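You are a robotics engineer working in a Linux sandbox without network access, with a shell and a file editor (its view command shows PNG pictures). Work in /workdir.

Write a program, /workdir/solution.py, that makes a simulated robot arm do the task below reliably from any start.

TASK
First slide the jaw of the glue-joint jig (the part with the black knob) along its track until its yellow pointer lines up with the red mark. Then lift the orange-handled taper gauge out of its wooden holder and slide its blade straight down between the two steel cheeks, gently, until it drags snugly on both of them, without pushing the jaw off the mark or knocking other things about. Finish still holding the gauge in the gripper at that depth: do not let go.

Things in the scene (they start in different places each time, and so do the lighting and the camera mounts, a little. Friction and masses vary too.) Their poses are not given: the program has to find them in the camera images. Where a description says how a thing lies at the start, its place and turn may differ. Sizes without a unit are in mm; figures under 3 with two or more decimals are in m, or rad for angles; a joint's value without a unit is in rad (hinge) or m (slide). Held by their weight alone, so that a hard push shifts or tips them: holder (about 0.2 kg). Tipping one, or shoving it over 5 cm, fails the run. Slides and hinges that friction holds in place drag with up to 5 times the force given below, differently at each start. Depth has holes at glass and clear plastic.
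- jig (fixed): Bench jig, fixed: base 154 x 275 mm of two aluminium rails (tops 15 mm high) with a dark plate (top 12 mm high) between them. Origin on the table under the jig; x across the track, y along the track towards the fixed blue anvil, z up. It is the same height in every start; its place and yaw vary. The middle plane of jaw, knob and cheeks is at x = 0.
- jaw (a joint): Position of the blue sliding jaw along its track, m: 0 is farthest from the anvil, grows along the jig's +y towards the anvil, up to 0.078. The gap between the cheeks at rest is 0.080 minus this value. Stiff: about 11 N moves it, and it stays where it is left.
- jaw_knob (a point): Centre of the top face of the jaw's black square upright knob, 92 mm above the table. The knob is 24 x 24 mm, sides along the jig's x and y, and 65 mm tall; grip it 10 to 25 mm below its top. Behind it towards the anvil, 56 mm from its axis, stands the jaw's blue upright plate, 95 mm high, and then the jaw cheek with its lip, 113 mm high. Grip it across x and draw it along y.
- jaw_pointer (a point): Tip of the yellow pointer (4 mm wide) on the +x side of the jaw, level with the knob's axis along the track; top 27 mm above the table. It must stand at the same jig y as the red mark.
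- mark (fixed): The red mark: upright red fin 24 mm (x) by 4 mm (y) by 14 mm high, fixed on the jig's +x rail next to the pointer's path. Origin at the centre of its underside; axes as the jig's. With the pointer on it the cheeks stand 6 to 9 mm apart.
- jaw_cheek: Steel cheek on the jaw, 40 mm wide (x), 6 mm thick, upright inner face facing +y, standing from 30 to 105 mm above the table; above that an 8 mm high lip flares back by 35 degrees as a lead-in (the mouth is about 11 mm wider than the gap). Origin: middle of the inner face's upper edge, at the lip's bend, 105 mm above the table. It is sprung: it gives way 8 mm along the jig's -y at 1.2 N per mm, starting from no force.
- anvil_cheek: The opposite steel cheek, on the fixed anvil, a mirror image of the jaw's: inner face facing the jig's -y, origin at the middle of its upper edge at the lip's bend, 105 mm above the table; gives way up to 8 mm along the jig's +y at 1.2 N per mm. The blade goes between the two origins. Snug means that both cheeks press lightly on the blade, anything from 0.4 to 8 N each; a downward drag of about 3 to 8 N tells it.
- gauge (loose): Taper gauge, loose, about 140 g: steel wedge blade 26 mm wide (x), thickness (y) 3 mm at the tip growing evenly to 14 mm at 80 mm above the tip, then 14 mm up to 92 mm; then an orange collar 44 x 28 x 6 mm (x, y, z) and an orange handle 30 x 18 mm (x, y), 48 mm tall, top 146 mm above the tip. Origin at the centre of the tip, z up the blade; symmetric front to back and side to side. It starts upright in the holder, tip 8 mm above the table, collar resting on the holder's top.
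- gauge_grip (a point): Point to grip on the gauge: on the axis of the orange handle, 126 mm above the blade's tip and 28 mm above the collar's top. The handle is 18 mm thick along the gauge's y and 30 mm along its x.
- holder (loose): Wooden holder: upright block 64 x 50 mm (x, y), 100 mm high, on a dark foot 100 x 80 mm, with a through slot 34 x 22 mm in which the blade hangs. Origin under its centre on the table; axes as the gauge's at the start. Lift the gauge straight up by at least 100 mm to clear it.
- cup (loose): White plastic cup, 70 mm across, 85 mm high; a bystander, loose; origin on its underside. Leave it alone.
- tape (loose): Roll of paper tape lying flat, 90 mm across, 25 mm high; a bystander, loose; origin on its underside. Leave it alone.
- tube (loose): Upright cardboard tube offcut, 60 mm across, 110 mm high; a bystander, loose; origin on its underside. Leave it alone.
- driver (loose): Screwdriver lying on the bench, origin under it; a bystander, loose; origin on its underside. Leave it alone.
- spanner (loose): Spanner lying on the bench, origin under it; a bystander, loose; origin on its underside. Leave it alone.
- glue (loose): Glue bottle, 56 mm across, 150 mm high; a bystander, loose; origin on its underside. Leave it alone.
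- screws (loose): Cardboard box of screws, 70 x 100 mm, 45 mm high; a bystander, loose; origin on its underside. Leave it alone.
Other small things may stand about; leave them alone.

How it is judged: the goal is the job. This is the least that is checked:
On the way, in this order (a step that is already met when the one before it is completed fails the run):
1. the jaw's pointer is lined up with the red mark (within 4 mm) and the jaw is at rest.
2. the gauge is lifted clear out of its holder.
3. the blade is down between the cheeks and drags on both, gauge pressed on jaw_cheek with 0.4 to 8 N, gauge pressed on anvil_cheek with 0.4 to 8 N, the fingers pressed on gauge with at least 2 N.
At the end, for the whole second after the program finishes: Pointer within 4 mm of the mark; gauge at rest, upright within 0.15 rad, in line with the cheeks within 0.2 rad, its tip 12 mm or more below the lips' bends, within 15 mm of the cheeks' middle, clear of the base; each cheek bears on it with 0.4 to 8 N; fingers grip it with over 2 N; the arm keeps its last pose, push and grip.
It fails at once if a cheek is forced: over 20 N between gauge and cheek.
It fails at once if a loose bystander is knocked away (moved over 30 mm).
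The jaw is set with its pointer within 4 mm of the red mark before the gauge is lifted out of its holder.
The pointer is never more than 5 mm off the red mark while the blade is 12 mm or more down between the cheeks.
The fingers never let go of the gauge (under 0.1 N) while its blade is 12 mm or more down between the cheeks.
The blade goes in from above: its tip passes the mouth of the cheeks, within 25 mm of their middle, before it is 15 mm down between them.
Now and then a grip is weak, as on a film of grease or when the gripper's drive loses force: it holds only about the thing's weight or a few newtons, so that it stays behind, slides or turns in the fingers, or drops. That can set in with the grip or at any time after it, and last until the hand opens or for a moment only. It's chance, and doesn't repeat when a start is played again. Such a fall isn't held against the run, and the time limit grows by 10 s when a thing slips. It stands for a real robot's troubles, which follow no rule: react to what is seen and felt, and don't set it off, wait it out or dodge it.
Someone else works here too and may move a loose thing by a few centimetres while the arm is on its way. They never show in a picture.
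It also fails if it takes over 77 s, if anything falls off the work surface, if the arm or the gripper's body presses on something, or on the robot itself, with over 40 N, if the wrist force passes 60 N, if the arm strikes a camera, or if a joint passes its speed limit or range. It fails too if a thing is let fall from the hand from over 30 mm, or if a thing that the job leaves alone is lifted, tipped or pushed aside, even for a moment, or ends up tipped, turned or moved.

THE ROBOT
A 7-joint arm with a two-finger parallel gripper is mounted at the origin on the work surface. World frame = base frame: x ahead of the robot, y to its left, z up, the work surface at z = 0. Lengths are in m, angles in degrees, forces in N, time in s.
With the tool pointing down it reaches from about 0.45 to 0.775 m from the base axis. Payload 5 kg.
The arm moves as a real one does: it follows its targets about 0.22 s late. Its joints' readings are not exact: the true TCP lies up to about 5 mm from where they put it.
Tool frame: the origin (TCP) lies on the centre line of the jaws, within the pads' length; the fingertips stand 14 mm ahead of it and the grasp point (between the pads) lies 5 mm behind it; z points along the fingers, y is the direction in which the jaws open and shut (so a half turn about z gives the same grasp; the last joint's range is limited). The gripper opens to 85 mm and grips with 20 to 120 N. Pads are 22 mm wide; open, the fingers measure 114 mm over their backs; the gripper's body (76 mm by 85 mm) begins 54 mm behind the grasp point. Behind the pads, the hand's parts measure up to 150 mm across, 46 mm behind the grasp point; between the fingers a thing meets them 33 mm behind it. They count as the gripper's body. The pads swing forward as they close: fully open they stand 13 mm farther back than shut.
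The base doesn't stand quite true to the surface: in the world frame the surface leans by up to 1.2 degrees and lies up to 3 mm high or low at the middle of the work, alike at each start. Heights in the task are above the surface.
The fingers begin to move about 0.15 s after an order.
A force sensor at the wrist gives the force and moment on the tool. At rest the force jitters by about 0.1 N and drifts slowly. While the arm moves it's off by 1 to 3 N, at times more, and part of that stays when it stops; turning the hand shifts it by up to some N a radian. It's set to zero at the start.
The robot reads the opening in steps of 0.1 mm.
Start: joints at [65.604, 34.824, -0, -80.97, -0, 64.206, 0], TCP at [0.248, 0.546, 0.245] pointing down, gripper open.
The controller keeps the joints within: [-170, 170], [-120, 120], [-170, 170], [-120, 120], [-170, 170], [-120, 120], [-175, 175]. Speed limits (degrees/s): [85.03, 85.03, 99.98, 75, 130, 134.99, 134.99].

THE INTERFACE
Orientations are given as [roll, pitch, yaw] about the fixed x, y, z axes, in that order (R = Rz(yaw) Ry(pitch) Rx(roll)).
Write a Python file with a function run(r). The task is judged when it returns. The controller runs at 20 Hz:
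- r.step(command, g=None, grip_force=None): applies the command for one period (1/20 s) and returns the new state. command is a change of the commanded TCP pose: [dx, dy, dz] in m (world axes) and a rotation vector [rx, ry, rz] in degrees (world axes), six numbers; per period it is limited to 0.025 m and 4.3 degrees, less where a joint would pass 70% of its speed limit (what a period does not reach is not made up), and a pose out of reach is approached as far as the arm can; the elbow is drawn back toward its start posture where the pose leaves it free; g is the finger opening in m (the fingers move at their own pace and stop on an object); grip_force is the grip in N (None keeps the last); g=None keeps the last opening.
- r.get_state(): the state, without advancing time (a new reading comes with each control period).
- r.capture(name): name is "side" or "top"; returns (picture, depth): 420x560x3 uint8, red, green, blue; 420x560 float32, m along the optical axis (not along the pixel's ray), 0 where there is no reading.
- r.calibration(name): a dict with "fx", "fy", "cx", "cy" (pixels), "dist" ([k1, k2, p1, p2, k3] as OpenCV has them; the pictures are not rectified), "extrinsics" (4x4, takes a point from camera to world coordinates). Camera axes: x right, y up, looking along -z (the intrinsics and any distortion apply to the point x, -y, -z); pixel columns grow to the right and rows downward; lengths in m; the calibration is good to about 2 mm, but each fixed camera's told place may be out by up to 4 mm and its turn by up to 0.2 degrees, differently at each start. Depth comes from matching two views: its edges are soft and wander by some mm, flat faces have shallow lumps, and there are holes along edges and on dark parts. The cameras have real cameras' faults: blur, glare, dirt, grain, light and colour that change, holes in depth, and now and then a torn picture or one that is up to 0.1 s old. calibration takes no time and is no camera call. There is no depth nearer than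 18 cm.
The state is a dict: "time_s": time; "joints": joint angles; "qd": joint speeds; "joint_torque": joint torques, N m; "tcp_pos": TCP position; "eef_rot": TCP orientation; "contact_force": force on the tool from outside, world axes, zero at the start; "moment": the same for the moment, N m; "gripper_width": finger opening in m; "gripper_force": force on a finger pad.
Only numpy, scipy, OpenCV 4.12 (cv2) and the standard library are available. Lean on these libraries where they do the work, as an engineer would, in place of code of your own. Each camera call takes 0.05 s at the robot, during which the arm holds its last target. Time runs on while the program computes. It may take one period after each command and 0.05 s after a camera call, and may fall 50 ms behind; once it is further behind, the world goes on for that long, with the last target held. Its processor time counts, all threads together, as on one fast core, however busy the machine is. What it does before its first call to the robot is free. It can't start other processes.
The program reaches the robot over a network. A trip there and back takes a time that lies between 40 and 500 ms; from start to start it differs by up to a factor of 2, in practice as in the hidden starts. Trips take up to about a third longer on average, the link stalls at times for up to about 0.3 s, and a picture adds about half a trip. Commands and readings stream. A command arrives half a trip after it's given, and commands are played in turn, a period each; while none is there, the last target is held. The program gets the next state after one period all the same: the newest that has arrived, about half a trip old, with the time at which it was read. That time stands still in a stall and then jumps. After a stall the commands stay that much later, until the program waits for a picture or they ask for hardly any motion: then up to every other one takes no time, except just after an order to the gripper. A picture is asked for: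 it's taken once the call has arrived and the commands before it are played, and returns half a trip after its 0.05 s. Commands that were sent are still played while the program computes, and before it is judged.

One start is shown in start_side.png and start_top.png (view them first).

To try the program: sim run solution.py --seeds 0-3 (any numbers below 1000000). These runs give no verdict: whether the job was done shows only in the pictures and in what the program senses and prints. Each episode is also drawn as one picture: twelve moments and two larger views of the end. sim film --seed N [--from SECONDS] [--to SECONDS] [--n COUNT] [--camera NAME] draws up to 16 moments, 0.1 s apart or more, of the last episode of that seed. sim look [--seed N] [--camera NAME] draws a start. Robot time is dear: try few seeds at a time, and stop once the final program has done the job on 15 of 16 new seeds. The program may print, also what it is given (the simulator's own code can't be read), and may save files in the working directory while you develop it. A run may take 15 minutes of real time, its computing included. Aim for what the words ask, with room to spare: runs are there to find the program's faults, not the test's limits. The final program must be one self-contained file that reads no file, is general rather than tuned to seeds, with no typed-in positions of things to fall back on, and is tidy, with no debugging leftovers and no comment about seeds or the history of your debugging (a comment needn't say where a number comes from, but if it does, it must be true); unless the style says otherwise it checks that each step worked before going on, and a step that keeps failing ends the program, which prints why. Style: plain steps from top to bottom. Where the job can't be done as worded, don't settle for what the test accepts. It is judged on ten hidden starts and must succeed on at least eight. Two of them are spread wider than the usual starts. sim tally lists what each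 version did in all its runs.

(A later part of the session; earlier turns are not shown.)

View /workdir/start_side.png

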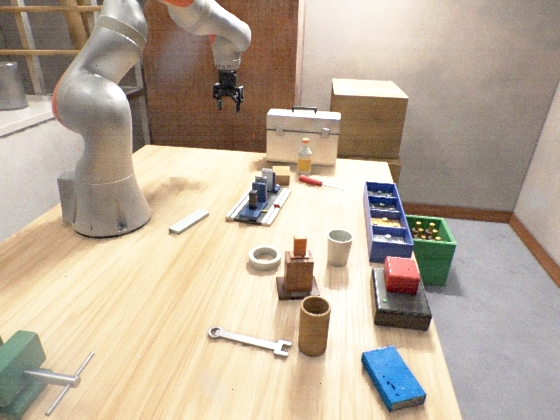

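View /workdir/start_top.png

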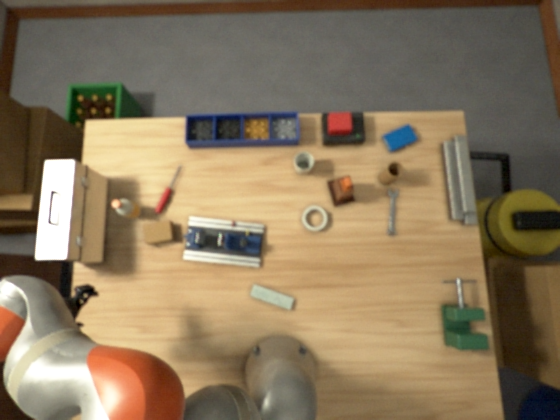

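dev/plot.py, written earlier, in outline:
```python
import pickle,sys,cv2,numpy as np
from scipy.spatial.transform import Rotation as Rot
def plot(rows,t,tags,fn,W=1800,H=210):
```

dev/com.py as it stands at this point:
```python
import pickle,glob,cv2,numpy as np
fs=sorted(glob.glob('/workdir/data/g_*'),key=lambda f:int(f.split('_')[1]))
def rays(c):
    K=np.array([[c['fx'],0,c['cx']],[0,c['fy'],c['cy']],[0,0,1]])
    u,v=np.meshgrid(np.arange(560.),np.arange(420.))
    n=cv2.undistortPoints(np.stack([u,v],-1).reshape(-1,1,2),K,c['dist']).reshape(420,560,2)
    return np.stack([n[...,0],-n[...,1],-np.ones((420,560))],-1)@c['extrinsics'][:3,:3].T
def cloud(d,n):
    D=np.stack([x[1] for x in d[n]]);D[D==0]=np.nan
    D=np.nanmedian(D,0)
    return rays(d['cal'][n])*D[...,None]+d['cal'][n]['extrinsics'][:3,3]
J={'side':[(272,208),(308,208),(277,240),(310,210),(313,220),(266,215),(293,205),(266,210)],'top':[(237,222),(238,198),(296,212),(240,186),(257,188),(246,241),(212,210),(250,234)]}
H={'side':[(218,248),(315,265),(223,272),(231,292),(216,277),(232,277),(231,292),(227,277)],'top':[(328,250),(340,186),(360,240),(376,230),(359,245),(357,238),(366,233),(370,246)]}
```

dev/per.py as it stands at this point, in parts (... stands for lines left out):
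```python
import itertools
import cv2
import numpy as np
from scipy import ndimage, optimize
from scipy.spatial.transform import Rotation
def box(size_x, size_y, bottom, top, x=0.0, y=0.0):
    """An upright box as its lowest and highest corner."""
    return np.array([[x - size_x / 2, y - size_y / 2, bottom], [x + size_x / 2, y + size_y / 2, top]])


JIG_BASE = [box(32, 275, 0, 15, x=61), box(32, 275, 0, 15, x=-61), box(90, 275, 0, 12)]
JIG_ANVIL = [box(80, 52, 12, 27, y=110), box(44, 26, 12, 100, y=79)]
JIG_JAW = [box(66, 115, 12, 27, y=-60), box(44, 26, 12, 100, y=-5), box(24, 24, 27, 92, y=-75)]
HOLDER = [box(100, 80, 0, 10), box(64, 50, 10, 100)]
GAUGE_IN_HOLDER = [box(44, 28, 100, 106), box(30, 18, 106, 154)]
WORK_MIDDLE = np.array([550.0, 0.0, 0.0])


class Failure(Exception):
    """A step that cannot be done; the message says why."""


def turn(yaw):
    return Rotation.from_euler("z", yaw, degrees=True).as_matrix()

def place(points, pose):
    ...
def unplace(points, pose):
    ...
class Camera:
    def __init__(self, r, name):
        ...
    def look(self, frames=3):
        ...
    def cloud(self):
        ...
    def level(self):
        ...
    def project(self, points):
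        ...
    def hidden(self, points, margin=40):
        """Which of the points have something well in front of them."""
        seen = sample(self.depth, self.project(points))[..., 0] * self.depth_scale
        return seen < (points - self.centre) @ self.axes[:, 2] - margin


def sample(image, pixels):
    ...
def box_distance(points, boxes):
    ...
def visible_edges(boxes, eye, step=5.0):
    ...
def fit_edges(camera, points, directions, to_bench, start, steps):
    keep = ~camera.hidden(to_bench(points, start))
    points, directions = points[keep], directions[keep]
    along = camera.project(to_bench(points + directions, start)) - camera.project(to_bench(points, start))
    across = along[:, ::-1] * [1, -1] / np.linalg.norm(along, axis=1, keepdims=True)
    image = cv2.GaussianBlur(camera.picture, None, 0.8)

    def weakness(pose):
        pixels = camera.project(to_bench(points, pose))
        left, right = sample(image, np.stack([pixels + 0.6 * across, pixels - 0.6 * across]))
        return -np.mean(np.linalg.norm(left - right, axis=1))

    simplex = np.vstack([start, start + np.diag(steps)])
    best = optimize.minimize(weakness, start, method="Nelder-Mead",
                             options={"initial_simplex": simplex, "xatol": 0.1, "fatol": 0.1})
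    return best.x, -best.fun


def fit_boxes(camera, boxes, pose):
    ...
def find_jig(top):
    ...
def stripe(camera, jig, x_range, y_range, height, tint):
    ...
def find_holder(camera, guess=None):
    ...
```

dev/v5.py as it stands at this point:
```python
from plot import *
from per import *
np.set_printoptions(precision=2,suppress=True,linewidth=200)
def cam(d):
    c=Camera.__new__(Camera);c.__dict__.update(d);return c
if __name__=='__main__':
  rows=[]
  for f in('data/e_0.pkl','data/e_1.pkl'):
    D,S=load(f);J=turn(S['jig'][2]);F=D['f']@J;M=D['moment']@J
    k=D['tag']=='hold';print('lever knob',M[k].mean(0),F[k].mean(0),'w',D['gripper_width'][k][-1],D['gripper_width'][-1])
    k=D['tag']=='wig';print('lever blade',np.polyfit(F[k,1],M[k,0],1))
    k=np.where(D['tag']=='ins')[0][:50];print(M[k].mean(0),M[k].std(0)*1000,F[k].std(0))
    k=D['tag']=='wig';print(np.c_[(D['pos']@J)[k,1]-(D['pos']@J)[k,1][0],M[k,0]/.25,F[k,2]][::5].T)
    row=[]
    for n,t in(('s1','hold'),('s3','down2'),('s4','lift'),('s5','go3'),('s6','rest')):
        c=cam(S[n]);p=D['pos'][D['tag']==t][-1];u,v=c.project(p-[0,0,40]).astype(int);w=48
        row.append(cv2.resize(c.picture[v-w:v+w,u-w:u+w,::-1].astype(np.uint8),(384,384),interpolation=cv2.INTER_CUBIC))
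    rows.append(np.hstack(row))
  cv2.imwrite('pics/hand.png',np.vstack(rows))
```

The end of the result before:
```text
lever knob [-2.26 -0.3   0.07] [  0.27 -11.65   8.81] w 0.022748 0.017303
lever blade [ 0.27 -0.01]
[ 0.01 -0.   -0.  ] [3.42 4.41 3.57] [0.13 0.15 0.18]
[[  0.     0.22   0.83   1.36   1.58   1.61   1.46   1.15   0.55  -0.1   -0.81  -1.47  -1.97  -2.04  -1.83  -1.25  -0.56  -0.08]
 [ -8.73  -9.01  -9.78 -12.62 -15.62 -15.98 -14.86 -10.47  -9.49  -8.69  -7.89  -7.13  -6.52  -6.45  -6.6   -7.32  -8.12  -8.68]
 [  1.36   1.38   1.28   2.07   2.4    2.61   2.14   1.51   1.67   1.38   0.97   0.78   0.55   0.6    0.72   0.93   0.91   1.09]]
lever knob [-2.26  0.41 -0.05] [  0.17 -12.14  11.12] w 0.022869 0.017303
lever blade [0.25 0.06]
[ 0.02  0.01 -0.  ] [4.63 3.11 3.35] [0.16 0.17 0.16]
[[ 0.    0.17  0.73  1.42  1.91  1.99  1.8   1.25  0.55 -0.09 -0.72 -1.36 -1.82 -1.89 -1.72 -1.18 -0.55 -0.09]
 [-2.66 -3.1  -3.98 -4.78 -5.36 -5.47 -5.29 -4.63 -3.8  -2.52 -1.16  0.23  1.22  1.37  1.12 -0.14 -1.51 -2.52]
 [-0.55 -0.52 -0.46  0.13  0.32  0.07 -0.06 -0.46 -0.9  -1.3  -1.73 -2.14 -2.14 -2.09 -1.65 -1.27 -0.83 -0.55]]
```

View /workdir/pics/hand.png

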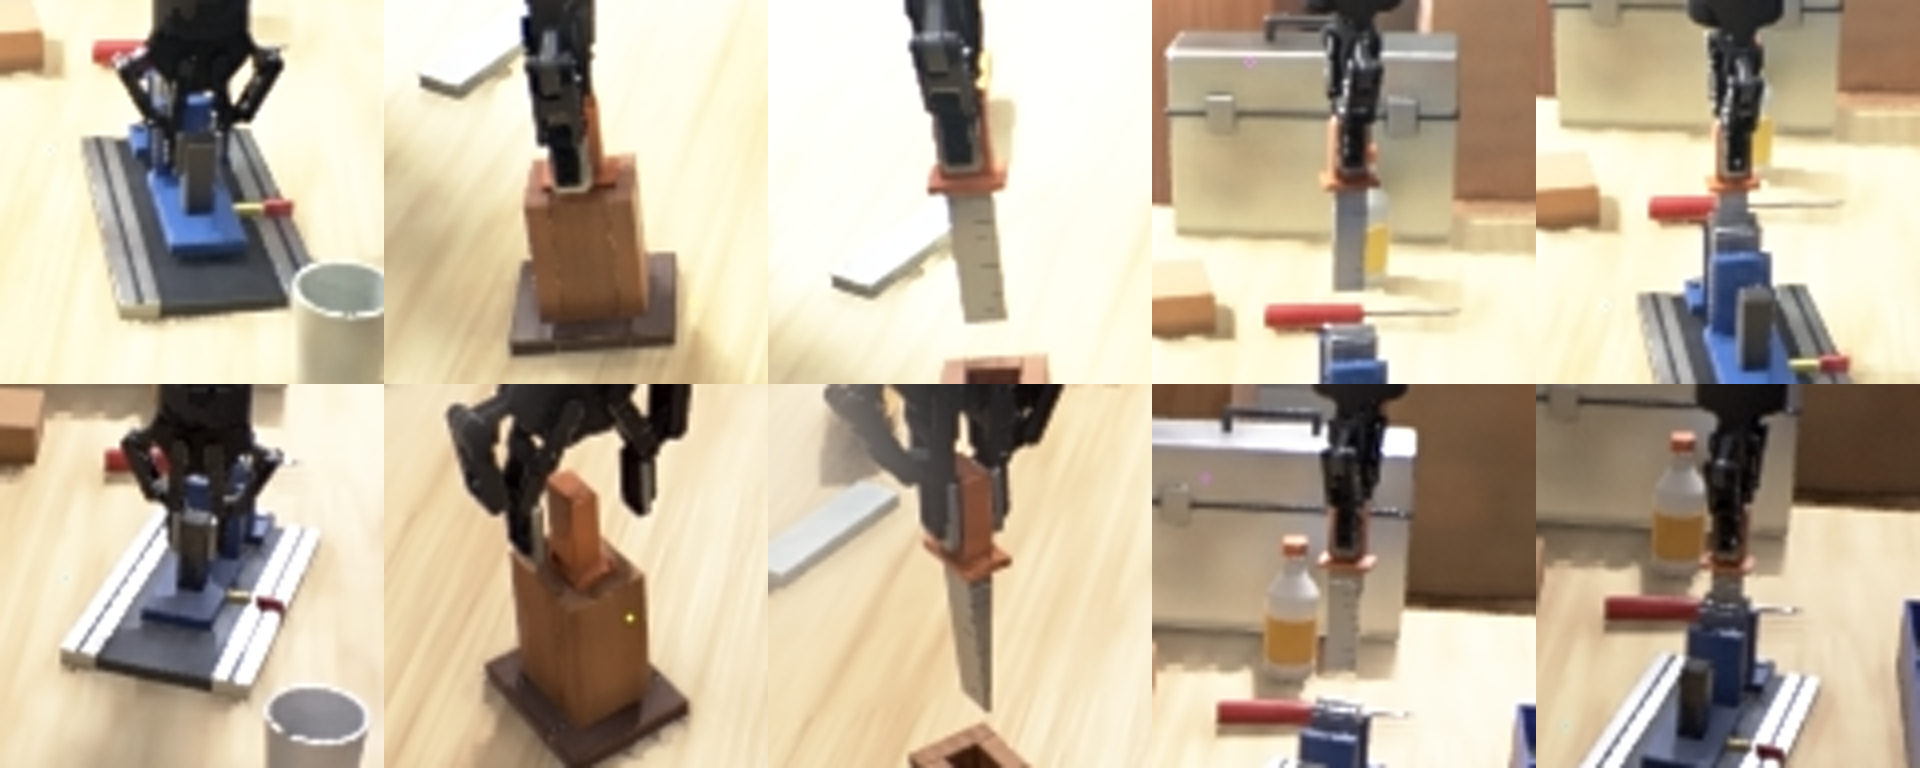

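```bash
cd /workdir; cat > solution.py <<'E'
"""Set the jig's jaw to the red mark, then slide the taper gauge in between the cheeks.

Lengths are in mm, angles in degrees and forces in N. Positions are in the bench frame: the
robot's base frame levelled to the work surface. The pose of a thing is (x, y, yaw).
"""
import itertools

import cv2
import numpy as np
from scipy import ndimage, optimize
from scipy.spatial.transform import Rotation


def box(size_x, size_y, bottom, top, x=0.0, y=0.0):
    """An upright box, as its lowest and its highest corner."""
    return np.array([[x - size_x / 2, y - size_y / 2, bottom], [x + size_x / 2, y + size_y / 2, top]])


# Shapes, each in its own frame. The jig's frame has its origin under the middle of its base.
JIG_BASE = [box(32, 275, 0, 15, x=61), box(32, 275, 0, 15, x=-61), box(90, 275, 0, 12)]
JIG_ANVIL = [box(80, 52, 12, 27, y=110), box(44, 26, 12, 100, y=79)]
JIG_JAW = [box(66, 115, 12, 27, y=-60), box(44, 26, 12, 100, y=-5), box(24, 24, 27, 92, y=-75)]
HOLDER = [box(100, 80, 0, 10), box(64, 50, 10, 100)]
GAUGE = [box(26, 3, 0, 40), box(26, 11, 40, 92), box(44, 28, 92, 98), box(30, 18, 98, 146)]
FULL_HOLDER = HOLDER + [part + [0, 0, 8] for part in GAUGE[2:]]

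KNOB_WIDTH = 24
KNOB_TO_GAP = 84.5       # from the knob's axis to the middle of the gap, with the jaw set
BEND_HEIGHT = 105        # of the lips' bends, from which the blade's depth is counted
HANDLE_THICKNESS = 18
TIP_IN_HOLDER = 8
TIP_BELOW_TCP = 121      # with the handle gripped at its grip point
PAD_WIDTH = 22
SENSOR_ABOVE_TCP = 195
WORK_MIDDLE = np.array([550.0, 0.0, 0.0])

TRAVEL_HEIGHT = 225      # of the TCP with the hand empty
CARRY_HEIGHT = 160       # of the blade's tip
FULL_DEPTH = 73          # nearly all of the taper, with the collar still clear of the lips
SNUG_DRAG = 4.0
PERIOD = 0.05
UP = np.array([0.0, 0.0, 1.0])


class Failure(Exception):
    """A step that cannot be done; the message says why."""


# ---------------------------------------------------------------- geometry

def turn(yaw):
    return Rotation.from_euler("z", yaw, degrees=True).as_matrix()


def place(points, pose):
    """From a thing's frame to the bench frame."""
    return np.asarray(points, float) @ turn(pose[2]).T + [pose[0], pose[1], 0]


def unplace(points, pose):
    """From the bench frame to a thing's frame."""
    return (np.asarray(points, float) - [pose[0], pose[1], 0]) @ turn(pose[2])


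def azimuth(point):
    return np.degrees(np.arctan2(point[1], point[0]))


def box_distance(points, boxes):
    """Signed distance from each point to the nearest box."""
    boxes = np.asarray(boxes)
    outside = np.maximum(boxes[:, 0] - points[:, None], points[:, None] - boxes[:, 1])
    return (np.linalg.norm(np.maximum(outside, 0), axis=2) + np.minimum(outside.max(axis=2), 0)).min(axis=1)


def visible_edges(boxes, eye, spacing=5.0):
    """Points on those edges of the boxes that can be seen from the eye, and the edges' directions."""
    points, directions = [], []
    for corners, axis, a, b in itertools.product(boxes, range(3), (0, 1), (0, 1)):
        along = np.arange(corners[0, axis] + spacing / 2, corners[1, axis] - 2, spacing)
        edge = np.empty((len(along), 3))
        edge[:, axis] = along
        edge[:, axis - 1] = corners[a, axis - 1]
        edge[:, axis - 2] = corners[b, axis - 2]
        points.append(edge)
        directions.append(np.tile(np.eye(3)[axis], (len(along), 1)))
    points, directions = np.vstack(points), np.vstack(directions)
    visible = np.ones(len(points), bool)
    for low, high in boxes:
        crossings = np.stack([low + 0.1 - points, high - 0.1 - points]) / (eye - points)
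        enter, leave = crossings.min(axis=0).max(axis=1), crossings.max(axis=0).min(axis=1)
        visible &= (enter > leave) | (leave < 0)
    return points[visible], directions[visible]


# ---------------------------------------------------------------- seeing

def sample(image, pixels):
    """The image's values at fractional (column, row) positions, channels last."""
    channels = np.moveaxis(np.atleast_3d(image), -1, 0)
    where = [pixels[..., 1], pixels[..., 0]]
    return np.stack([ndimage.map_coordinates(c, where, order=1, mode="nearest") for c in channels], axis=-1)


class Camera:
    """A fixed camera with its latest picture and depth."""

    def __init__(self, r, name):
        self.r, self.name = r, name
        c = r.calibration(name)
        self.matrix = np.array([[c["fx"], 0, c["cx"]], [0, c["fy"], c["cy"]], [0, 0, 1]])
        self.dist = np.asarray(c["dist"], float)
        extrinsics = np.asarray(c["extrinsics"], float)
        self.axes = extrinsics[:3, :3] * [1, -1, -1]
        self.centre = extrinsics[:3, 3] * 1000
        self.depth_scale = 1000.0
        pixels = np.dstack(np.meshgrid(np.arange(560.0), np.arange(420.0)))
        flat = cv2.undistortPoints(pixels.reshape(-1, 1, 2), self.matrix, self.dist)
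        self.rays = np.dstack([flat.reshape(420, 560, 2), np.ones((420, 560))])
        self.picture = self.depth = None

    def look(self, frames=3):
        """Take the median of a few frames, which removes torn pictures and fills holes in depth."""
        pictures, depths = zip(*(self.r.capture(self.name) for _ in range(frames)))
        self.picture = np.median(pictures, axis=0).astype(np.float32)
        depths = np.sort(depths, axis=0)
        middle = np.minimum((frames + (depths == 0).sum(axis=0)) // 2, frames - 1)
        depth = np.take_along_axis(depths, middle[None], axis=0)[0]
        self.depth = np.where(depth > 0, depth, np.nan)

    def cloud(self):
        return (self.rays * (self.depth * self.depth_scale)[..., None]) @ self.axes.T + self.centre

    def level(self):
        """Re-base the camera so that it sees the work surface at z = 0. Returns the surface's lean."""
        points = self.cloud()[::3, ::3].reshape(-1, 3) - WORK_MIDDLE
        points = points[np.all(np.abs(points) < [280, 500, 30], axis=1)]
        design = np.c_[points[:, :2], np.ones(len(points))]
        flat = np.ones(len(points), bool)
        for tolerance in (10, 6, 4, 4):
            plane = np.linalg.lstsq(design[flat], points[flat, 2], rcond=None)[0]
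            flat = np.abs(design @ plane - points[:, 2]) < tolerance
        lean = Rotation.from_rotvec([plane[1], -plane[0], 0])
        self.axes = lean.inv().as_matrix() @ self.axes
        self.centre = lean.inv().apply(self.centre - WORK_MIDDLE) + WORK_MIDDLE
        self.depth_scale *= self.centre[2] / (self.centre[2] - plane[2])
        return lean

    def project(self, points):
        local = (points.reshape(-1, 3) - self.centre) @ self.axes
        pixels = cv2.projectPoints(local, np.zeros(3), np.zeros(3), self.matrix, self.dist)[0]
        return pixels.reshape(points.shape[:-1] + (2,))

    def hidden(self, points, margin=40):
        """Which of the points have something well in front of them."""
        seen = sample(self.depth, self.project(points))[..., 0] * self.depth_scale
        return seen < (points - self.centre) @ self.axes[:, 2] - margin


def fit_edges(camera, points, directions, start, to_bench=place):
    """Refine a pose so that the edge points lie on the picture's edges. Returns it and their contrast."""
    start = np.asarray(start, float)
    keep = ~camera.hidden(to_bench(points, start))
    if keep.mean() < 0.2:
        return start, 0.0
    points, directions = points[keep], directions[keep]
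    along = camera.project(to_bench(points + directions, start)) - camera.project(to_bench(points, start))
    across = 0.6 * along[:, ::-1] * [1, -1] / np.linalg.norm(along, axis=1, keepdims=True)
    image = cv2.GaussianBlur(camera.picture, None, 0.8)

    def cost(pose):
        pixels = camera.project(to_bench(points, pose))
        left, right = sample(image, np.stack([pixels + across, pixels - across]))
        return -np.mean(np.linalg.norm(left - right, axis=1))

    options = {"initial_simplex": np.vstack([start, start + np.diag([2.5, 2.5, 2])]), "xatol": 0.1, "fatol": 0.1}
    best = optimize.minimize(cost, start, method="Nelder-Mead", options=options)
    return best.x, -best.fun


def fit_boxes(camera, boxes, pose):
    return fit_edges(camera, *visible_edges(boxes, unplace(camera.centre, pose)), pose)


def find_stripe(camera, jig, x_range, y_range, height, tint):
    """The jig y at which a thin coloured stripe crosses the track, and how clearly it stands out."""
    xs, ys = np.arange(*x_range, 2.0), np.arange(*y_range, 0.25)
    grid = np.stack(np.meshgrid(xs, ys, [height], indexing="ij"), axis=-1)[:, :, 0]
    profile = sample(camera.picture, camera.project(place(grid, jig))).mean(axis=0) @ tint
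    width = 20
    response = -width ** 2 * ndimage.gaussian_filter1d(profile, width, order=2, mode="nearest", truncate=6)
    return ys[np.argmax(response)], response.max()


def find_mark(camera, jig):
    return find_stripe(camera, jig, (56, 76), (-60, 20), 22, tint=[1, -1, 0])


def find_pointer(camera, jig):
    return find_stripe(camera, jig, (35, 47), (-125, 10), 25, tint=[0.5, 0.5, -1])


def find_jig(top):
    """Match the jig's relief against a height map at every yaw, then fit the edges of its rails."""
    cell, corner, shape = 6.0, np.array([200.0, -600.0]), (120, 200)
    points = top.cloud().reshape(-1, 3)
    points = points[points[:, 2] > -15]
    index = np.round((points[:, :2] - corner) / cell).astype(int)
    inside = np.all((index >= 0) & (index < shape), axis=1)
    heights = np.zeros(shape, np.float32)
    np.maximum.at(heights, tuple(index[inside].T), points[inside, 2])
    relief = np.sqrt(np.minimum(heights, 100) + 4)

    half = 27
    offsets = np.arange(-half, half + 1) * cell
    grid = np.dstack(np.meshgrid(offsets, offsets, indexing="ij"))
    matches = []
    for yaw in range(-180, 180, 4):
        local = grid @ turn(yaw)[:2, :2]
        model = np.zeros(grid.shape[:2], np.float32)
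        for low, high in JIG_BASE + JIG_ANVIL + JIG_JAW:
            model[np.all((local >= low[:2]) & (local <= high[:2]), axis=2)] = high[2]
        model = cv2.GaussianBlur(np.sqrt(model + 4), None, 1.0)
        _, score, _, (column, row) = cv2.minMaxLoc(cv2.matchTemplate(relief, model, cv2.TM_CCOEFF_NORMED))
        matches.append((score, *(corner + cell * (np.array([row, column]) + half)), yaw))
    score, *jig = max(matches)
    if score < 0.5:
        raise Failure("the jig is not to be seen")

    points, directions = visible_edges(JIG_BASE, unplace(top.centre, jig), spacing=8)
    upper = points[:, 2] > 10
    for _ in range(2):
        jig, _ = fit_edges(top, points[upper], directions[upper], jig)
    # The relief is nearly alike end for end; the red mark tells which way round it is.
    return max([jig, jig + [0, 0, 180]], key=lambda pose: find_mark(top, pose)[1])


def fit_holder_block(cloud, start):
    """Fit the wooden block to the depth points near a first guess. Returns the misfit and the pose."""
    near = cloud[(np.abs(cloud[..., 2] - 60) < 44) & (np.linalg.norm(cloud[..., :2] - start[:2], axis=-1) < 56)]
    if len(near) < 100:
        return np.inf, np.asarray(start, float)
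    near = near[::1 + len(near) // 300]
    fit = optimize.least_squares(lambda pose: box_distance(unplace(near, pose), HOLDER), start,
                                 loss="cauchy", f_scale=3, xtol=1e-4, ftol=1e-3)
    return fit.cost / len(near), fit.x


def find_holder(side):
    """The pose of the holder with the gauge in it, or None: a wooden block under an orange handle."""
    cloud = side.cloud()
    red, green, blue = np.moveaxis(side.picture, -1, 0)
    orange = (red > 1.15 * green) & (red > 1.35 * blue) & (np.abs(cloud[..., 2] - 137) < 20)
    orange &= np.abs(np.hypot(cloud[..., 0], cloud[..., 1]) - 600) < 250
    count, labels = cv2.connectedComponents(orange.astype(np.uint8))
    raised = cloud[np.abs(cloud[..., 2] - 60) < 44]
    fits = []
    for label in range(1, count):
        blob = cloud[labels == label, :2]
        if len(blob) >= 12:
            fits += [fit_holder_block(raised, [*np.median(blob, axis=0), yaw]) for yaw in (0, 45, 90, 135)]
    misfit, pose = min(fits, key=lambda fit: fit[0], default=(np.inf, None))
    if misfit > 3.2:
        return None
    # The block is nearly square, so the edges in the picture decide between it and its quarter turn.
    turned = fit_holder_block(raised, pose + [0, 0, 90])[1]
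    return max((fit_boxes(side, FULL_HOLDER, p) for p in (pose, turned)), key=lambda fit: fit[1])[0]


def find_held_gauge(side, under):
    """The gauge hanging in the x-z plane of the pose `under`: its tip's x and z and its tilt, or None."""
    points = unplace(side.cloud().reshape(-1, 3), under)
    points = points[np.all(np.abs(points - [0, 0, CARRY_HEIGHT + 25]) < [110, 22, 66], axis=1)]
    if len(points) < 60:
        return None
    # Points along the soft edges lie at a wrong depth but on the right ray, so slide them onto the plane.
    eye = unplace(side.centre, under)
    outline = (eye + (points - eye) * (eye[1] / (eye[1] - points[:, 1:2])))[:, [0, 2]]
    blade = outline[outline[:, 1] < outline[:, 1].min() + 75]
    *axis, x, z = cv2.fitLine(blade.astype(np.float32), cv2.DIST_L2, 0, 0.01, 0.01).ravel()
    axis = np.array(axis) * np.sign(axis[1])
    tip = [x, z] + axis * (np.percentile((blade - [x, z]) @ axis, 2) - 2)

    def to_bench(gauge_points, pose):
        tilt = Rotation.from_euler("y", pose[2], degrees=True)
        return place(tilt.apply(gauge_points) + [pose[0], 0, pose[1]], under)

    points, directions = visible_edges(GAUGE, eye - [tip[0], 0, tip[1]], spacing=4)
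    below_fingers = (points[:, 2] < 99) & (np.abs(points[:, 2] - 40) > 0.5)
    tilt = np.degrees(np.arctan2(*axis))
    fits = [fit_edges(side, points[below_fingers], directions[below_fingers], [tip[0], tip[1] + dz, tilt], to_bench)
            for dz in (-4, 0, 4)]
    return max(fits, key=lambda fit: fit[1])[0]


# ---------------------------------------------------------------- moving

def pointing_down(yaw):
    return Rotation.from_euler("xyz", [180, 0, yaw], degrees=True)


def hand_yaw(yaw, position):
    """Of a yaw and its half turn, the one that keeps the last joint near the middle of its range."""
    return (yaw - azimuth(position) + 90) % 180 - 90 + azimuth(position)


class Arm:
    """The arm in the bench frame. `goal` and `attitude` are what is commanded, the rest is measured."""

    def __init__(self, r, lean):
        self.r, self.lean = r, lean
        self.read(r.get_state())
        self.goal, self.attitude = self.position, self.measured_attitude

    def read(self, state):
        level = self.lean.inv()
        self.time = state["time_s"]
        self.position = level.apply(np.asarray(state["tcp_pos"]) * 1000 - WORK_MIDDLE) + WORK_MIDDLE
        self.measured_attitude = level * Rotation.from_euler("xyz", state["eef_rot"], degrees=True)
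        self.force = level.apply(np.array(state["contact_force"]))
        self.moment = level.apply(np.array(state["moment"])) * 1000
        self.width = state["gripper_width"] * 1000
        self.grip = state["gripper_force"]

    def step(self, shift=(0, 0, 0), attitude=None, opening=None, grip=None):
        """One control period."""
        attitude = self.attitude if attitude is None else attitude
        spin = (attitude * self.attitude.inv()).as_rotvec(degrees=True)
        command = np.r_[self.lean.apply(np.array(shift, float)) / 1000, self.lean.apply(spin)]
        self.goal, self.attitude = self.goal + shift, attitude
        self.read(self.r.step(command, g=None if opening is None else opening / 1000, grip_force=grip))

    def hold(self, seconds):
        end = self.time + seconds
        while self.time < end:
            self.step()

    def mean_wrench(self, seconds=0.25):
        """Force and moment, averaged while the arm holds still."""
        readings, end = [], self.time + seconds
        while self.time < end:
            self.step()
            readings.append([self.force, self.moment])
        return np.mean(readings, axis=0)

    def glide(self, goal, attitude=None, speed=250):
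        """Command a smooth move, on an arc about the base."""
        attitude = self.attitude if attitude is None else attitude
        start, end = (np.array([np.hypot(p[0], p[1]), azimuth(p), p[2]]) for p in (self.goal, goal))
        first = self.attitude
        spin = (attitude * first.inv()).as_rotvec(degrees=True)
        swing = end[1] - start[1]
        seconds = max(np.linalg.norm(goal - self.goal) / speed + 0.25, abs(swing) / 30,
                      np.linalg.norm(spin) / 48, abs(spin[2] - swing) / 50)
        for phase in np.linspace(0, np.pi, int(seconds / PERIOD) + 2)[1:]:
            share = (1 - np.cos(phase)) / 2
            radius, angle, height = start + share * (end - start)
            self.step(turn(angle) @ [radius, 0, height] - self.goal,
                      Rotation.from_rotvec(share * spin, degrees=True) * first)

    def move(self, goal, attitude=None, speed=250):
        """Glide through free space and wait until the arm has arrived."""
        attitude = self.attitude if attitude is None else attitude
        for _ in range(3):
            self.glide(goal, attitude, speed)
            end = self.time + 1.0
            while self.time < end:
                self.step()
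                if np.linalg.norm(self.position - goal) < 0.6:
                    return
            if np.linalg.norm(self.force) > 8:
                raise Failure("the hand has run into something")
            self.goal, self.attitude = self.position, self.measured_attitude
        raise Failure(f"the arm cannot reach {np.round(goal)} mm")

    def rise(self, height):
        self.glide(np.r_[self.goal[:2], height])

    def open(self, width):
        self.step(opening=width, grip=20)
        end = self.time + 2
        while abs(self.width - width) > 1.5:
            self.step()
            if self.time > end:
                raise Failure("the fingers do not reach their opening")


# ---------------------------------------------------------------- setting the jaw

def touch_knob(arm, jig, knob_y):
    """Feel for the knob's near face with the fingers together. Returns the knob's jig y by the arm's reckoning."""
    along = turn(jig[2])[:, 1]
    contact = (KNOB_WIDTH + PAD_WIDTH) / 2
    start = place([0, knob_y - contact - 13, 88], jig)
    arm.step(opening=3, grip=20)
    arm.glide(np.r_[start[:2], TRAVEL_HEIGHT], pointing_down(hand_yaw(jig[2] + 90, start)))
    arm.move(start, speed=170)
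    rest, _ = arm.mean_wrench(0.1)
    for _ in range(100):
        arm.step(0.3 * along)
        if (rest - arm.force) @ along > 2.5:
            felt_y = unplace(arm.position, jig)[1] + contact
            arm.step(arm.position - 2 * along - arm.goal)
            return felt_y
    raise Failure("the knob is not where it was seen")


def grip_knob(arm, jig, knob):
    """Close on the knob without loading the wrist: creep shut, centre on the first pad to touch, then squeeze."""
    across = turn(jig[2])[:, 0]
    arm.move(place([*knob, 70], jig), speed=100)
    rest, _ = arm.mean_wrench(0.1)
    opening = arm.width
    while opening > KNOB_WIDTH - 4 and abs((arm.force - rest) @ across) < 2.5:
        opening -= 0.7
        arm.step(opening=opening)
    off_centre = np.sign((arm.force - rest) @ across) * max(arm.width - KNOB_WIDTH, 0) / 2
    arm.step(opening=arm.width + 1)
    arm.glide(arm.goal + off_centre * across)
    arm.hold(0.15)
    for grip in np.r_[np.full(8, 20), np.linspace(20, 110, 8), np.full(6, 110)]:
        arm.step(give_way(arm.force - rest, jig), opening=0, grip=grip)
    if abs(arm.width - KNOB_WIDTH) > 4:
        raise Failure("the fingers have missed the knob")
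    return rest


def give_way(force, jig):
    """A small step across the track and up or down that eases the force in those directions."""
    axes = turn(jig[2])
    return axes @ np.clip(force @ axes * [0.006, 0, 0.003], -0.15, 0.15)


def draw_jaw(arm, jig, distance, rest):
    """Draw the gripped knob along the track. Returns how far the jaw came, which is less if the grip slid."""
    ahead = np.sign(distance) * turn(jig[2])[:, 1]
    start = last = arm.position @ ahead
    drawn = slid = speed = 0.0
    end = arm.time + 20
    while drawn < abs(distance) - 0.3 and slid < 4 and arm.width > KNOB_WIDTH - 4:
        pull = (rest - arm.force) @ ahead
        if np.linalg.norm(arm.force) > 57.5 or arm.time > end:
            arm.step(arm.position - arm.goal)
            raise Failure("the jaw is stuck")
        # The goal has to lead by the arm's own give under the pull.
        to_go = start + slid + abs(distance) + max(pull, 0) / 20 - arm.goal @ ahead
        speed = min(speed + 1, np.interp(pull, [30, 52], [22, 8]), max(4 * to_go, 1.5))
        arm.step(speed * PERIOD * ahead + give_way(arm.force - rest, jig))
        advance, last = arm.position @ ahead - last, arm.position @ ahead
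        if (rest - arm.force) @ ahead > 5.5:
            drawn += advance
        else:
            slid += advance
    arm.step((arm.position - arm.goal) @ ahead * ahead)
    arm.hold(0.3)
    return np.sign(distance) * drawn


def slide_jaw(arm, jig, knob, distance):
    """Move the jaw by a distance, gripping anew whenever the fingers slide. Returns the knob's new place."""
    target = knob[1] + distance
    for _ in range(4):
        rest = grip_knob(arm, jig, knob)
        knob = np.array([unplace(arm.position, jig)[0], knob[1]])
        knob[1] += draw_jaw(arm, jig, target - knob[1], rest)
        arm.open(32)
        if abs(target - knob[1]) < 1.0:
            return knob
        print("The fingers slid on the knob; gripping it again.")
    raise Failure("the fingers keep sliding on the knob")


def pointer_error(arm, top, jig, mark_y, holder):
    """Swing the arm out of the top camera's way, towards the holder, and measure mark minus pointer."""
    mark = place([60, mark_y, 25], jig)
    swing = azimuth(holder) - azimuth(mark)
    arm.rise(TRAVEL_HEIGHT - 40)
    for least_swing in (32, 50):
        angle = azimuth(mark) + np.copysign(max(abs(swing), least_swing), swing)
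        aside = turn(angle) @ [np.hypot(*holder[:2]), 0, TRAVEL_HEIGHT]
        arm.move(aside, pointing_down(hand_yaw(holder[2], holder)))
        top.look(5)
        track = place([[x, mark_y + y, 25] for x in (25, 75) for y in (-30, 0, 30)], jig)
        pointer_y, clearness = find_pointer(top, jig)
        if clearness > 1.5 and not top.hidden(track, margin=150).any():
            return mark_y - pointer_y
    raise Failure("the pointer is not to be seen")


# ---------------------------------------------------------------- taking the gauge

def look_for_holder(side):
    for _ in range(3):
        side.look()
        holder = find_holder(side)
        if holder is not None:
            return holder
    raise Failure("the gauge is not to be seen in its holder")


def reach_handle(arm, side, side_to_arm):
    """Bring the open fingers round the handle, following the holder if it is moved. Returns its pose as seen."""
    arm.step(opening=80, grip=20)
    for _ in range(4):
        seen = look_for_holder(side)
        grip_point = place([0, 0, TIP_IN_HOLDER + TIP_BELOW_TCP], seen + side_to_arm)
        above = grip_point + 70 * UP
        far = np.linalg.norm((above - arm.goal)[:2]) > 15
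        arm.move(above, pointing_down(hand_yaw(seen[2], seen)))
        if far:
            continue
        arm.move(grip_point, speed=130)
        side.look()
        misfit, now = fit_holder_block(side.cloud(), seen)
        if misfit < 3.2 and np.linalg.norm((now - seen)[:2]) < 7:
            return seen
        print("The holder has been moved; reaching for it again.")
        arm.move(above)
    raise Failure("the holder does not stay in its place")


def grip_handle(arm):
    """Close on the handle and try the grip by pressing the collar on the holder. Returns whether it is firm."""
    rest, _ = arm.mean_wrench(0.1)
    for opening in np.r_[np.linspace(60, 36, 4), np.linspace(34, 14, 11)]:
        arm.step(opening=opening)
    for grip in np.r_[np.full(4, 20), np.linspace(20, 80, 6), np.full(5, 80)]:
        arm.step(opening=0, grip=grip)
    if abs(arm.width - HANDLE_THICKNESS) > 3:
        return False
    for _ in range(24):
        if (arm.force - rest)[2] > 8:
            return True
        arm.step(-0.12 * UP)
    return False


def take_gauge(arm, side, side_to_arm):
    """Lift the gauge out of its holder. Returns the holder's pose as seen."""
    for _ in range(4):
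        holder = reach_handle(arm, side, side_to_arm)
        if grip_handle(arm):
            arm.move(arm.goal + (CARRY_HEIGHT - TIP_IN_HOLDER) * UP, speed=130)
            if abs(arm.width - HANDLE_THICKNESS) < 3:
                return holder
        print("The grip on the gauge did not hold; taking it again.")
        arm.open(80)
        arm.move(np.r_[arm.goal[:2], TRAVEL_HEIGHT])
    raise Failure("the gauge cannot be gripped firmly")


# ---------------------------------------------------------------- gauging

def side_force(arm, along, moment, rest_moment):
    """The cheeks' net push on the blade along the track, from the wrist moment, which is the steadier reading."""
    lever = arm.position[2] + SENSOR_ABOVE_TCP - BEND_HEIGHT
    return (moment - rest_moment) @ np.cross(along, UP) / lever


def centre_blade(arm, along, rest_moment):
    """Move along the track until both cheeks press alike."""
    for _ in range(6):
        push = side_force(arm, along, arm.mean_wrench(0.15)[1], rest_moment)
        if abs(push) < 0.25:
            return
        arm.step(np.clip(push / 2.2, -2, 2) * along)
        arm.hold(0.5)
    raise Failure("the blade does not come to rest between the cheeks")


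def bears_on_both(arm, along, rest_moment):
    """Nudge the blade each way. One sprung cheek resists with 1.2 N per mm, two with twice that."""
    readings = []
    for nudge in (0.6, -1.2):
        arm.step(nudge * along)
        arm.hold(0.5)
        readings.append([side_force(arm, along, arm.mean_wrench(0.15)[1], rest_moment), arm.position @ along])
    arm.step(0.6 * along)
    arm.hold(0.5)
    push, travel = np.subtract(*readings)
    return -push / travel > 1.75


def insert_blade(arm, jig, tip_below_tcp):
    """Slide the blade down, yielding to the cheeks along the track, until it is snug."""
    along = turn(jig[2])[:, 1]
    tcp_at_bend = BEND_HEIGHT + tip_below_tcp
    arm.move(np.r_[arm.goal[:2], tcp_at_bend + 16], speed=80)
    rest_force, rest_moment = arm.mean_wrench(0.3)
    drag = 0.0
    while (depth := tcp_at_bend - arm.goal[2]) < FULL_DEPTH:
        drag += 0.5 * ((arm.force - rest_force)[2] - drag)
        if drag > SNUG_DRAG:
            arm.step((arm.position - arm.goal) * UP)
            break
        speed = np.interp(depth, [2, 8, 50, 65], [9, 18, 18, 9])
        arm.step(0.03 * side_force(arm, along, arm.moment, rest_moment) * along - speed * PERIOD * UP)
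    arm.hold(0.4)
    if tcp_at_bend - arm.position[2] < 18:
        raise Failure("the blade has not entered the cheeks")
    centre_blade(arm, along, rest_moment)
    if not bears_on_both(arm, along, rest_moment):
        raise Failure("the blade does not bear on both cheeks")


# ---------------------------------------------------------------- the job

def do_job(r):
    # Find everything. The top camera gives the places; the side camera can see under the hand later on.
    top, side = Camera(r, "top"), Camera(r, "side")
    top.look(5)
    side.look()
    arm = Arm(r, Rotation.concatenate([top.level(), side.level()]).mean())
    jig = find_jig(top)
    jig_from_side, _ = fit_boxes(side, JIG_BASE, jig)
    mark_y, mark_clearness = find_mark(top, jig)
    pointer_y, pointer_clearness = find_pointer(top, jig)
    if min(mark_clearness, pointer_clearness) < 1.0:
        raise Failure("the mark or the pointer is not to be seen")
    holder_from_side = look_for_holder(side)
    holder, _ = fit_boxes(top, FULL_HOLDER, holder_from_side)

    # Set the jaw. Feeling for the knob also tells how far the arm's reckoning is from the top camera's.
    knob = np.array([0.0, touch_knob(arm, jig, pointer_y)])
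    felt_minus_seen = knob[1] - pointer_y
    error = mark_y - pointer_y
    for attempt in range(3):
        arm.open(50)
        if attempt > 0:
            above = place([*knob, TRAVEL_HEIGHT], jig)
            arm.glide(above, pointing_down(hand_yaw(jig[2] + 90, above)))
        knob = slide_jaw(arm, jig, knob, error)
        error = pointer_error(arm, top, jig, mark_y, holder)
        knob[1] = mark_y - error + felt_minus_seen
        print(f"The pointer is {abs(error):.1f} mm from the mark.")
        if abs(error) <= 2.0:
            break
    else:
        raise Failure("the pointer cannot be brought to the mark")

    # Take the gauge.
    top_to_arm = turn(jig[2]) @ [knob[0], felt_minus_seen, 0]
    side_to_arm = (holder - holder_from_side) * [1, 1, 0] + top_to_arm
    take_gauge(arm, side, side_to_arm)

    # Carry it over the gap and see how it hangs in the fingers.
    over_gap = place([knob[0], knob[1] + KNOB_TO_GAP, arm.goal[2]], jig)
    arm.move(over_gap, pointing_down(hand_yaw(jig[2], over_gap)), speed=220)
    side.look()
    gap_from_side = place([0, mark_y - error + KNOB_TO_GAP, 0], jig_from_side)
    hang = find_held_gauge(side, [*gap_from_side[:2], jig[2]])
    if hang is None:
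        raise Failure("the gauge has fallen from the fingers")

    insert_blade(arm, jig, arm.goal[2] - hang[1])
    print("The blade is snug between the cheeks.")


def run(r):
    try:
        do_job(r)
    except Failure as failure:
        print(f"Stopped: {failure}.")
E
cat > dev/hook.py <<'E'


# ======== development logging
import pickle as _p, os as _os, sys as _sys, time as _time
_LOG=[];_SNAP={};_T=['']
np.set_printoptions(precision=1,suppress=True,linewidth=200)
_read=Arm.read
def _rd(s,st):
    _read(s,st);_LOG.append(dict(st,goal=getattr(s,'goal',s.position),pos=s.position,f=s.force,tag=_T[-1]))
Arm.read=_rd
_look=Camera.look
def _lk(s,*a,**k):
    _look(s,*a,**k)
    if s.depth_scale!=1000: _sn(s)
def _sn(s):
    d={k:v for k,v in s.__dict__.items() if k not in('r','rays')};d['picture']=d['picture'].astype(np.uint8)
    _SNAP['%s %05.2f %s'%(s.name,s.r.get_state()['time_s'],_T[-1])]=d
Camera.look=_lk
_lev=Camera.level
def _lv(s):
    o=_lev(s);_sn(s);return o
Camera.level=_lv
_OUT=[]
def _wrap(n):
    f=globals()[n]
    def g(*a,**k):
        _T.append(n)
        try: o=f(*a,**k)
        finally: _T.pop()
        if n=='find_jig': _SNAP['jig']=o
        _OUT.append((n,_R.get_state()['time_s'],o,[x for x in a if isinstance(x,(list,np.ndarray,float))]))
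        if n not in _QUIET: _sys.stdout.write('[%.1f %s %s]'%(_R.get_state()['time_s'],n,np.array(o,float) if isinstance(o,(tuple,list,np.ndarray,float)) and np.ndim(np.array(o,dtype=object))<2 and all(np.isscalar(x) for x in np.atleast_1d(np.array(o,dtype=object))) else o if isinstance(o,(bool,np.bool_,type(None))) else '')+' ')
        return o
    globals()[n]=g
_QUIET={'grip_knob','find_mark','centre_blade','reach_handle','take_gauge'}
for _n in 'find_jig find_mark find_pointer find_holder find_held_gauge touch_knob grip_knob draw_jaw slide_jaw pointer_error reach_handle grip_handle take_gauge centre_blade bears_on_both insert_blade put_back lift_gauge carry_gauge lower_blade'.split():
    if _n in globals(): _wrap(_n)
_run=run
def run(r):
    global _R;_R=r
    try:
        _run(r)
        _T.append('end')
        for _ in range(4):
            st=r.step(np.zeros(6))
        _SNAP['end']=r.capture('side')[0]
    finally:
        fn='/workdir/data/r_%d.pkl'%round(r.calibration('top')['extrinsics'][0][3]*1e6)
        _SNAP['out']=_OUT
        _p.dump((_LOG,_SNAP),open(fn,'wb'));print(fn)
E
cat > dev/go.sh <<'E'
cd /workdir; cat solution.py dev/hook.py > dev/logged.py; sim run dev/logged.py --seeds $1 | grep -v "drawn, picture" | tee -a data/runs.txt
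E
cat > dev/t2.py <<'E'
import sys;sys.path.insert(0,'/workdir')
from plot import load
from com import *
from solution import *
np.set_printoptions(precision=1,suppress=True,linewidth=200)
class R:
    def __init__(s,f): s.d=pickle.load(open(f,'rb'));s.i={'top':0,'side':0}
    def calibration(s,n): return s.d['cal'][n]
    def capture(s,n): s.i[n]+=1; return s.d[n][(s.i[n]-1)%len(s.d[n])]
RAYS={n:Camera(R(fs[0]),n).rays for n in('top','side')}
def cam(d):
    c=Camera.__new__(Camera);c.__dict__.update(d);c.rays=RAYS[c.name];c.picture=c.picture.astype(np.float32);return c
if __name__=='__main__':
  for f in fs:
    r=R(f);top,side=Camera(r,'top'),Camera(r,'side')
    top.look(5);side.look();top.level();side.level()
    jig=find_jig(top);h=find_holder(side)
    print(jig,fit_boxes(side,JIG_BASE,jig)[0]-jig,np.array(find_mark(top,jig)),np.array(find_pointer(top,jig)),h,fit_holder_block(side.cloud(),h)[0].round(1),fit_boxes(top,FULL_HOLDER,h)[0]-h)
  for f in('data/e_0.pkl','data/e_1.pkl'):
    D,S=load(f);c=cam(S['s5']);js=fit_boxes(c,JIG_BASE,S['jig'])[0];g=place([0,-24+84.5,0],js)
    print(find_held_gauge(c,[*g[:2],S['jig'][2]]),'expected z 143')
E
python3 dev/t2.py
```

```text
[510.9 151.4 -13.8] [-4.3 -3.8 -0.7] [-24.    2.1] [-65.8   3.8] [ 403.6 -175.5  168.2] 1.7 [ 3.7 -0.2  0.3]
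[597.8 169.9 -12.3] [-0.1  1.1 -0.7] [-24.8   7.1] [-88.5   9.5] [ 646.1 -209.1    5.2] 1.6 [-0.9  0.2 -1.8]
[533.6 -34.5   2.3] [ 1.2 -4.8  0.1] [-24.8   7.8] [-89.5  12.4] [ 432.1 -269.    -1.5] 1.3 [-3.5  2.8  0.6]
[645.  142.5 -11.8] [-4.4 -0.5  0.4] [-21.8   5.6] [-93.2  10.9] [ 486.5 -354.9  135.4] 1.6 [ 2.  -0.9  0.7]
[636.5  94.   13. ] [ 1.4  1.3 -0.2] [-25.8   6. ] [-79.   9.] [ 423.  -284.    12.7] 1.0 [-1.8 -2.8 -1. ]
[446.  113.9  -3.3] [ 3.7  3.1 -1. ] [-24.2   6. ] [-84.    9.2] [ 457.3 -279.4   19.6] 1.3 [-2.6 -3.1 -1.2]
[551.9 247.4  -6.2] [-1.4  0.4 -0.3] [-25.   10.1] [-95.   15.5] [ 454.8 -312.   134.5] 1.2 [-0.  -0.2  0.7]
[463.9 123.5  -7.7] [-1.9  1.5 -0.4] [-23.2   6.7] [-60.5   9.9] [ 430.  -298.9  163.3] 1.5 [ 1.  -1.5  0.9]
[ -1.7 139.6   1.2] expected z 143
[  3.6 146.3  -0.5] expected z 143
```

```bash
cd /workdir; python3 - <<'E'
s=open('solution.py').read()
s=s.replace("""    jig_from_side, _ = fit_boxes(side, JIG_BASE, jig)
""","")
s=s.replace("""    holder, _ = fit_boxes(top, FULL_HOLDER, holder_from_side)
""","""    holder, _ = fit_boxes(top, FULL_HOLDER, holder_from_side)
    side_to_top = (holder - holder_from_side) * [1, 1, 0]
    jig_from_side, _ = fit_boxes(side, JIG_BASE, jig - side_to_top)
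""")
s=s.replace("""    side_to_arm = (holder - holder_from_side) * [1, 1, 0] + top_to_arm
    take_gauge(arm, side, side_to_arm)""","""    take_gauge(arm, side, side_to_top + top_to_arm)""")
open('solution.py','w').write(s)
E
time bash dev/go.sh 0-3
```

```text
seed 0: ran (53.84 s, 0.54 s of it while the program computed)
  peaks (forces smoothed over 0.04 s; joint_speed as a share of its limit): {'wrist_N': 41.22, 'joint_speed': 0.4}
  printed:
    [1.1 find_jig [510.9 151.4 -13.9]] [1.1 find_pointer [-66.    3.8]] [1.5 find_holder [ 403.6 -175.6  168.3]] [7.8 touch_knob -68.6748294547687] [16.7 draw_jaw 41.75162568115516] [17.0 slide_jaw [ -1.  -26.9]] [20.7 find_pointer [-24.   5.]] [20.7 pointer_error 0.0] The pointer is 0.0 mm from the mark.
    [21.2 find_holder [ 404.1 -176.7   -9.7]] [25.4 grip_handle True] The grip on the gauge did not hold; taking it again.
    [30.6 find_holder [ 404.1 -176.6   -9.2]] [34.8 grip_handle True] [39.6 find_held_gauge [ -0.8 172.6   2.3]] [52.2 bears_on_both True] [52.2 insert_blade None] The blade is snug between the cheeks.
    /workdir/data/r_330775.pkl
seed 1: ran (44.33 s, 0.38 s of it while the program computed)
  peaks (forces smoothed over 0.04 s; joint_speed as a share of its limit): {'wrist_N': 19.37, 'joint_speed': 0.54}
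  printed:
    [1.1 find_jig [636.4  94.1  13. ]] [1.1 find_pointer [-79.    9.1]] [1.5 find_holder [ 423.  -284.    12.9]] [7.0 touch_knob -90.16003894679594] [16.3 draw_jaw 53.01119277626212] [16.6 slide_jaw [  2.6 -37.1]] [21.0 find_pointer [-25.8  13.6]] [21.0 pointer_error 0.0] The pointer is 0.0 mm from the mark.
    [21.5 find_holder [ 423.  -284.    12.9]] [26.5 grip_handle True] [31.8 find_held_gauge [ -1.8 156.4   0.1]] [42.7 bears_on_both True] [42.7 insert_blade None] The blade is snug between the cheeks.
    /workdir/data/r_315589.pkl
seed 2: ran (47.38 s, 0.47 s of it while the program computed)
  peaks (forces smoothed over 0.04 s; joint_speed as a share of its limit): {'wrist_N': 28.57, 'joint_speed': 0.39}
  printed:
    [1.2 find_jig [645.  142.5 -11.8]] [1.2 find_pointer [-93.5  10.6]] [1.7 find_holder [ 486.6 -354.9  135.3]] [8.2 touch_knob -97.25047816209648] [18.4 draw_jaw 71.49749026146168] [18.7 slide_jaw [ -2.6 -25.8]] [23.4 find_pointer [-21.5   8.8]] [23.4 pointer_error -0.25] The pointer is 0.2 mm from the mark.
    [24.0 find_holder [ 486.5 -354.8  -44.3]] [28.5 grip_handle True] [34.7 find_held_gauge [  1.1 162.3  -1.7]] [45.7 bears_on_both True] [45.7 insert_blade None] The blade is snug between the cheeks.
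    /workdir/data/r_325245.pkl
seed 3: ran (47.15 s, 0.32 s of it while the program computed)
  peaks (forces smoothed over 0.04 s; joint_speed as a share of its limit): {'wrist_N': 20.2, 'joint_speed': 0.54}
  printed:
    [1.2 find_jig [533.6 -34.4   2.3]] [1.2 find_pointer [-89.8  12.5]] [1.7 find_holder [ 432.  -268.8  178.4]] [9.2 touch_knob -90.57629338590644] [19.5 draw_jaw 64.54217057764367] [19.8 slide_jaw [  0.3 -26. ]] [24.1 find_pointer [-25.   11.3]] [24.1 pointer_error 0.0] The pointer is 0.0 mm from the mark.
    [24.7 find_holder [ 432.  -268.9   -1.5]] [26.2 find_holder [ 432.  -268.8  178.4]] [30.0 grip_handle True] [34.6 find_held_gauge [  2.3 155.9  -1.6]] [45.5 bears_on_both True] [45.5 insert_blade None] The blade is snug between the cheeks.
    /workdir/data/r_338497.pkl
4 run

real	2m2.824s
user	0m0.038s
sys	0m0.018s
```

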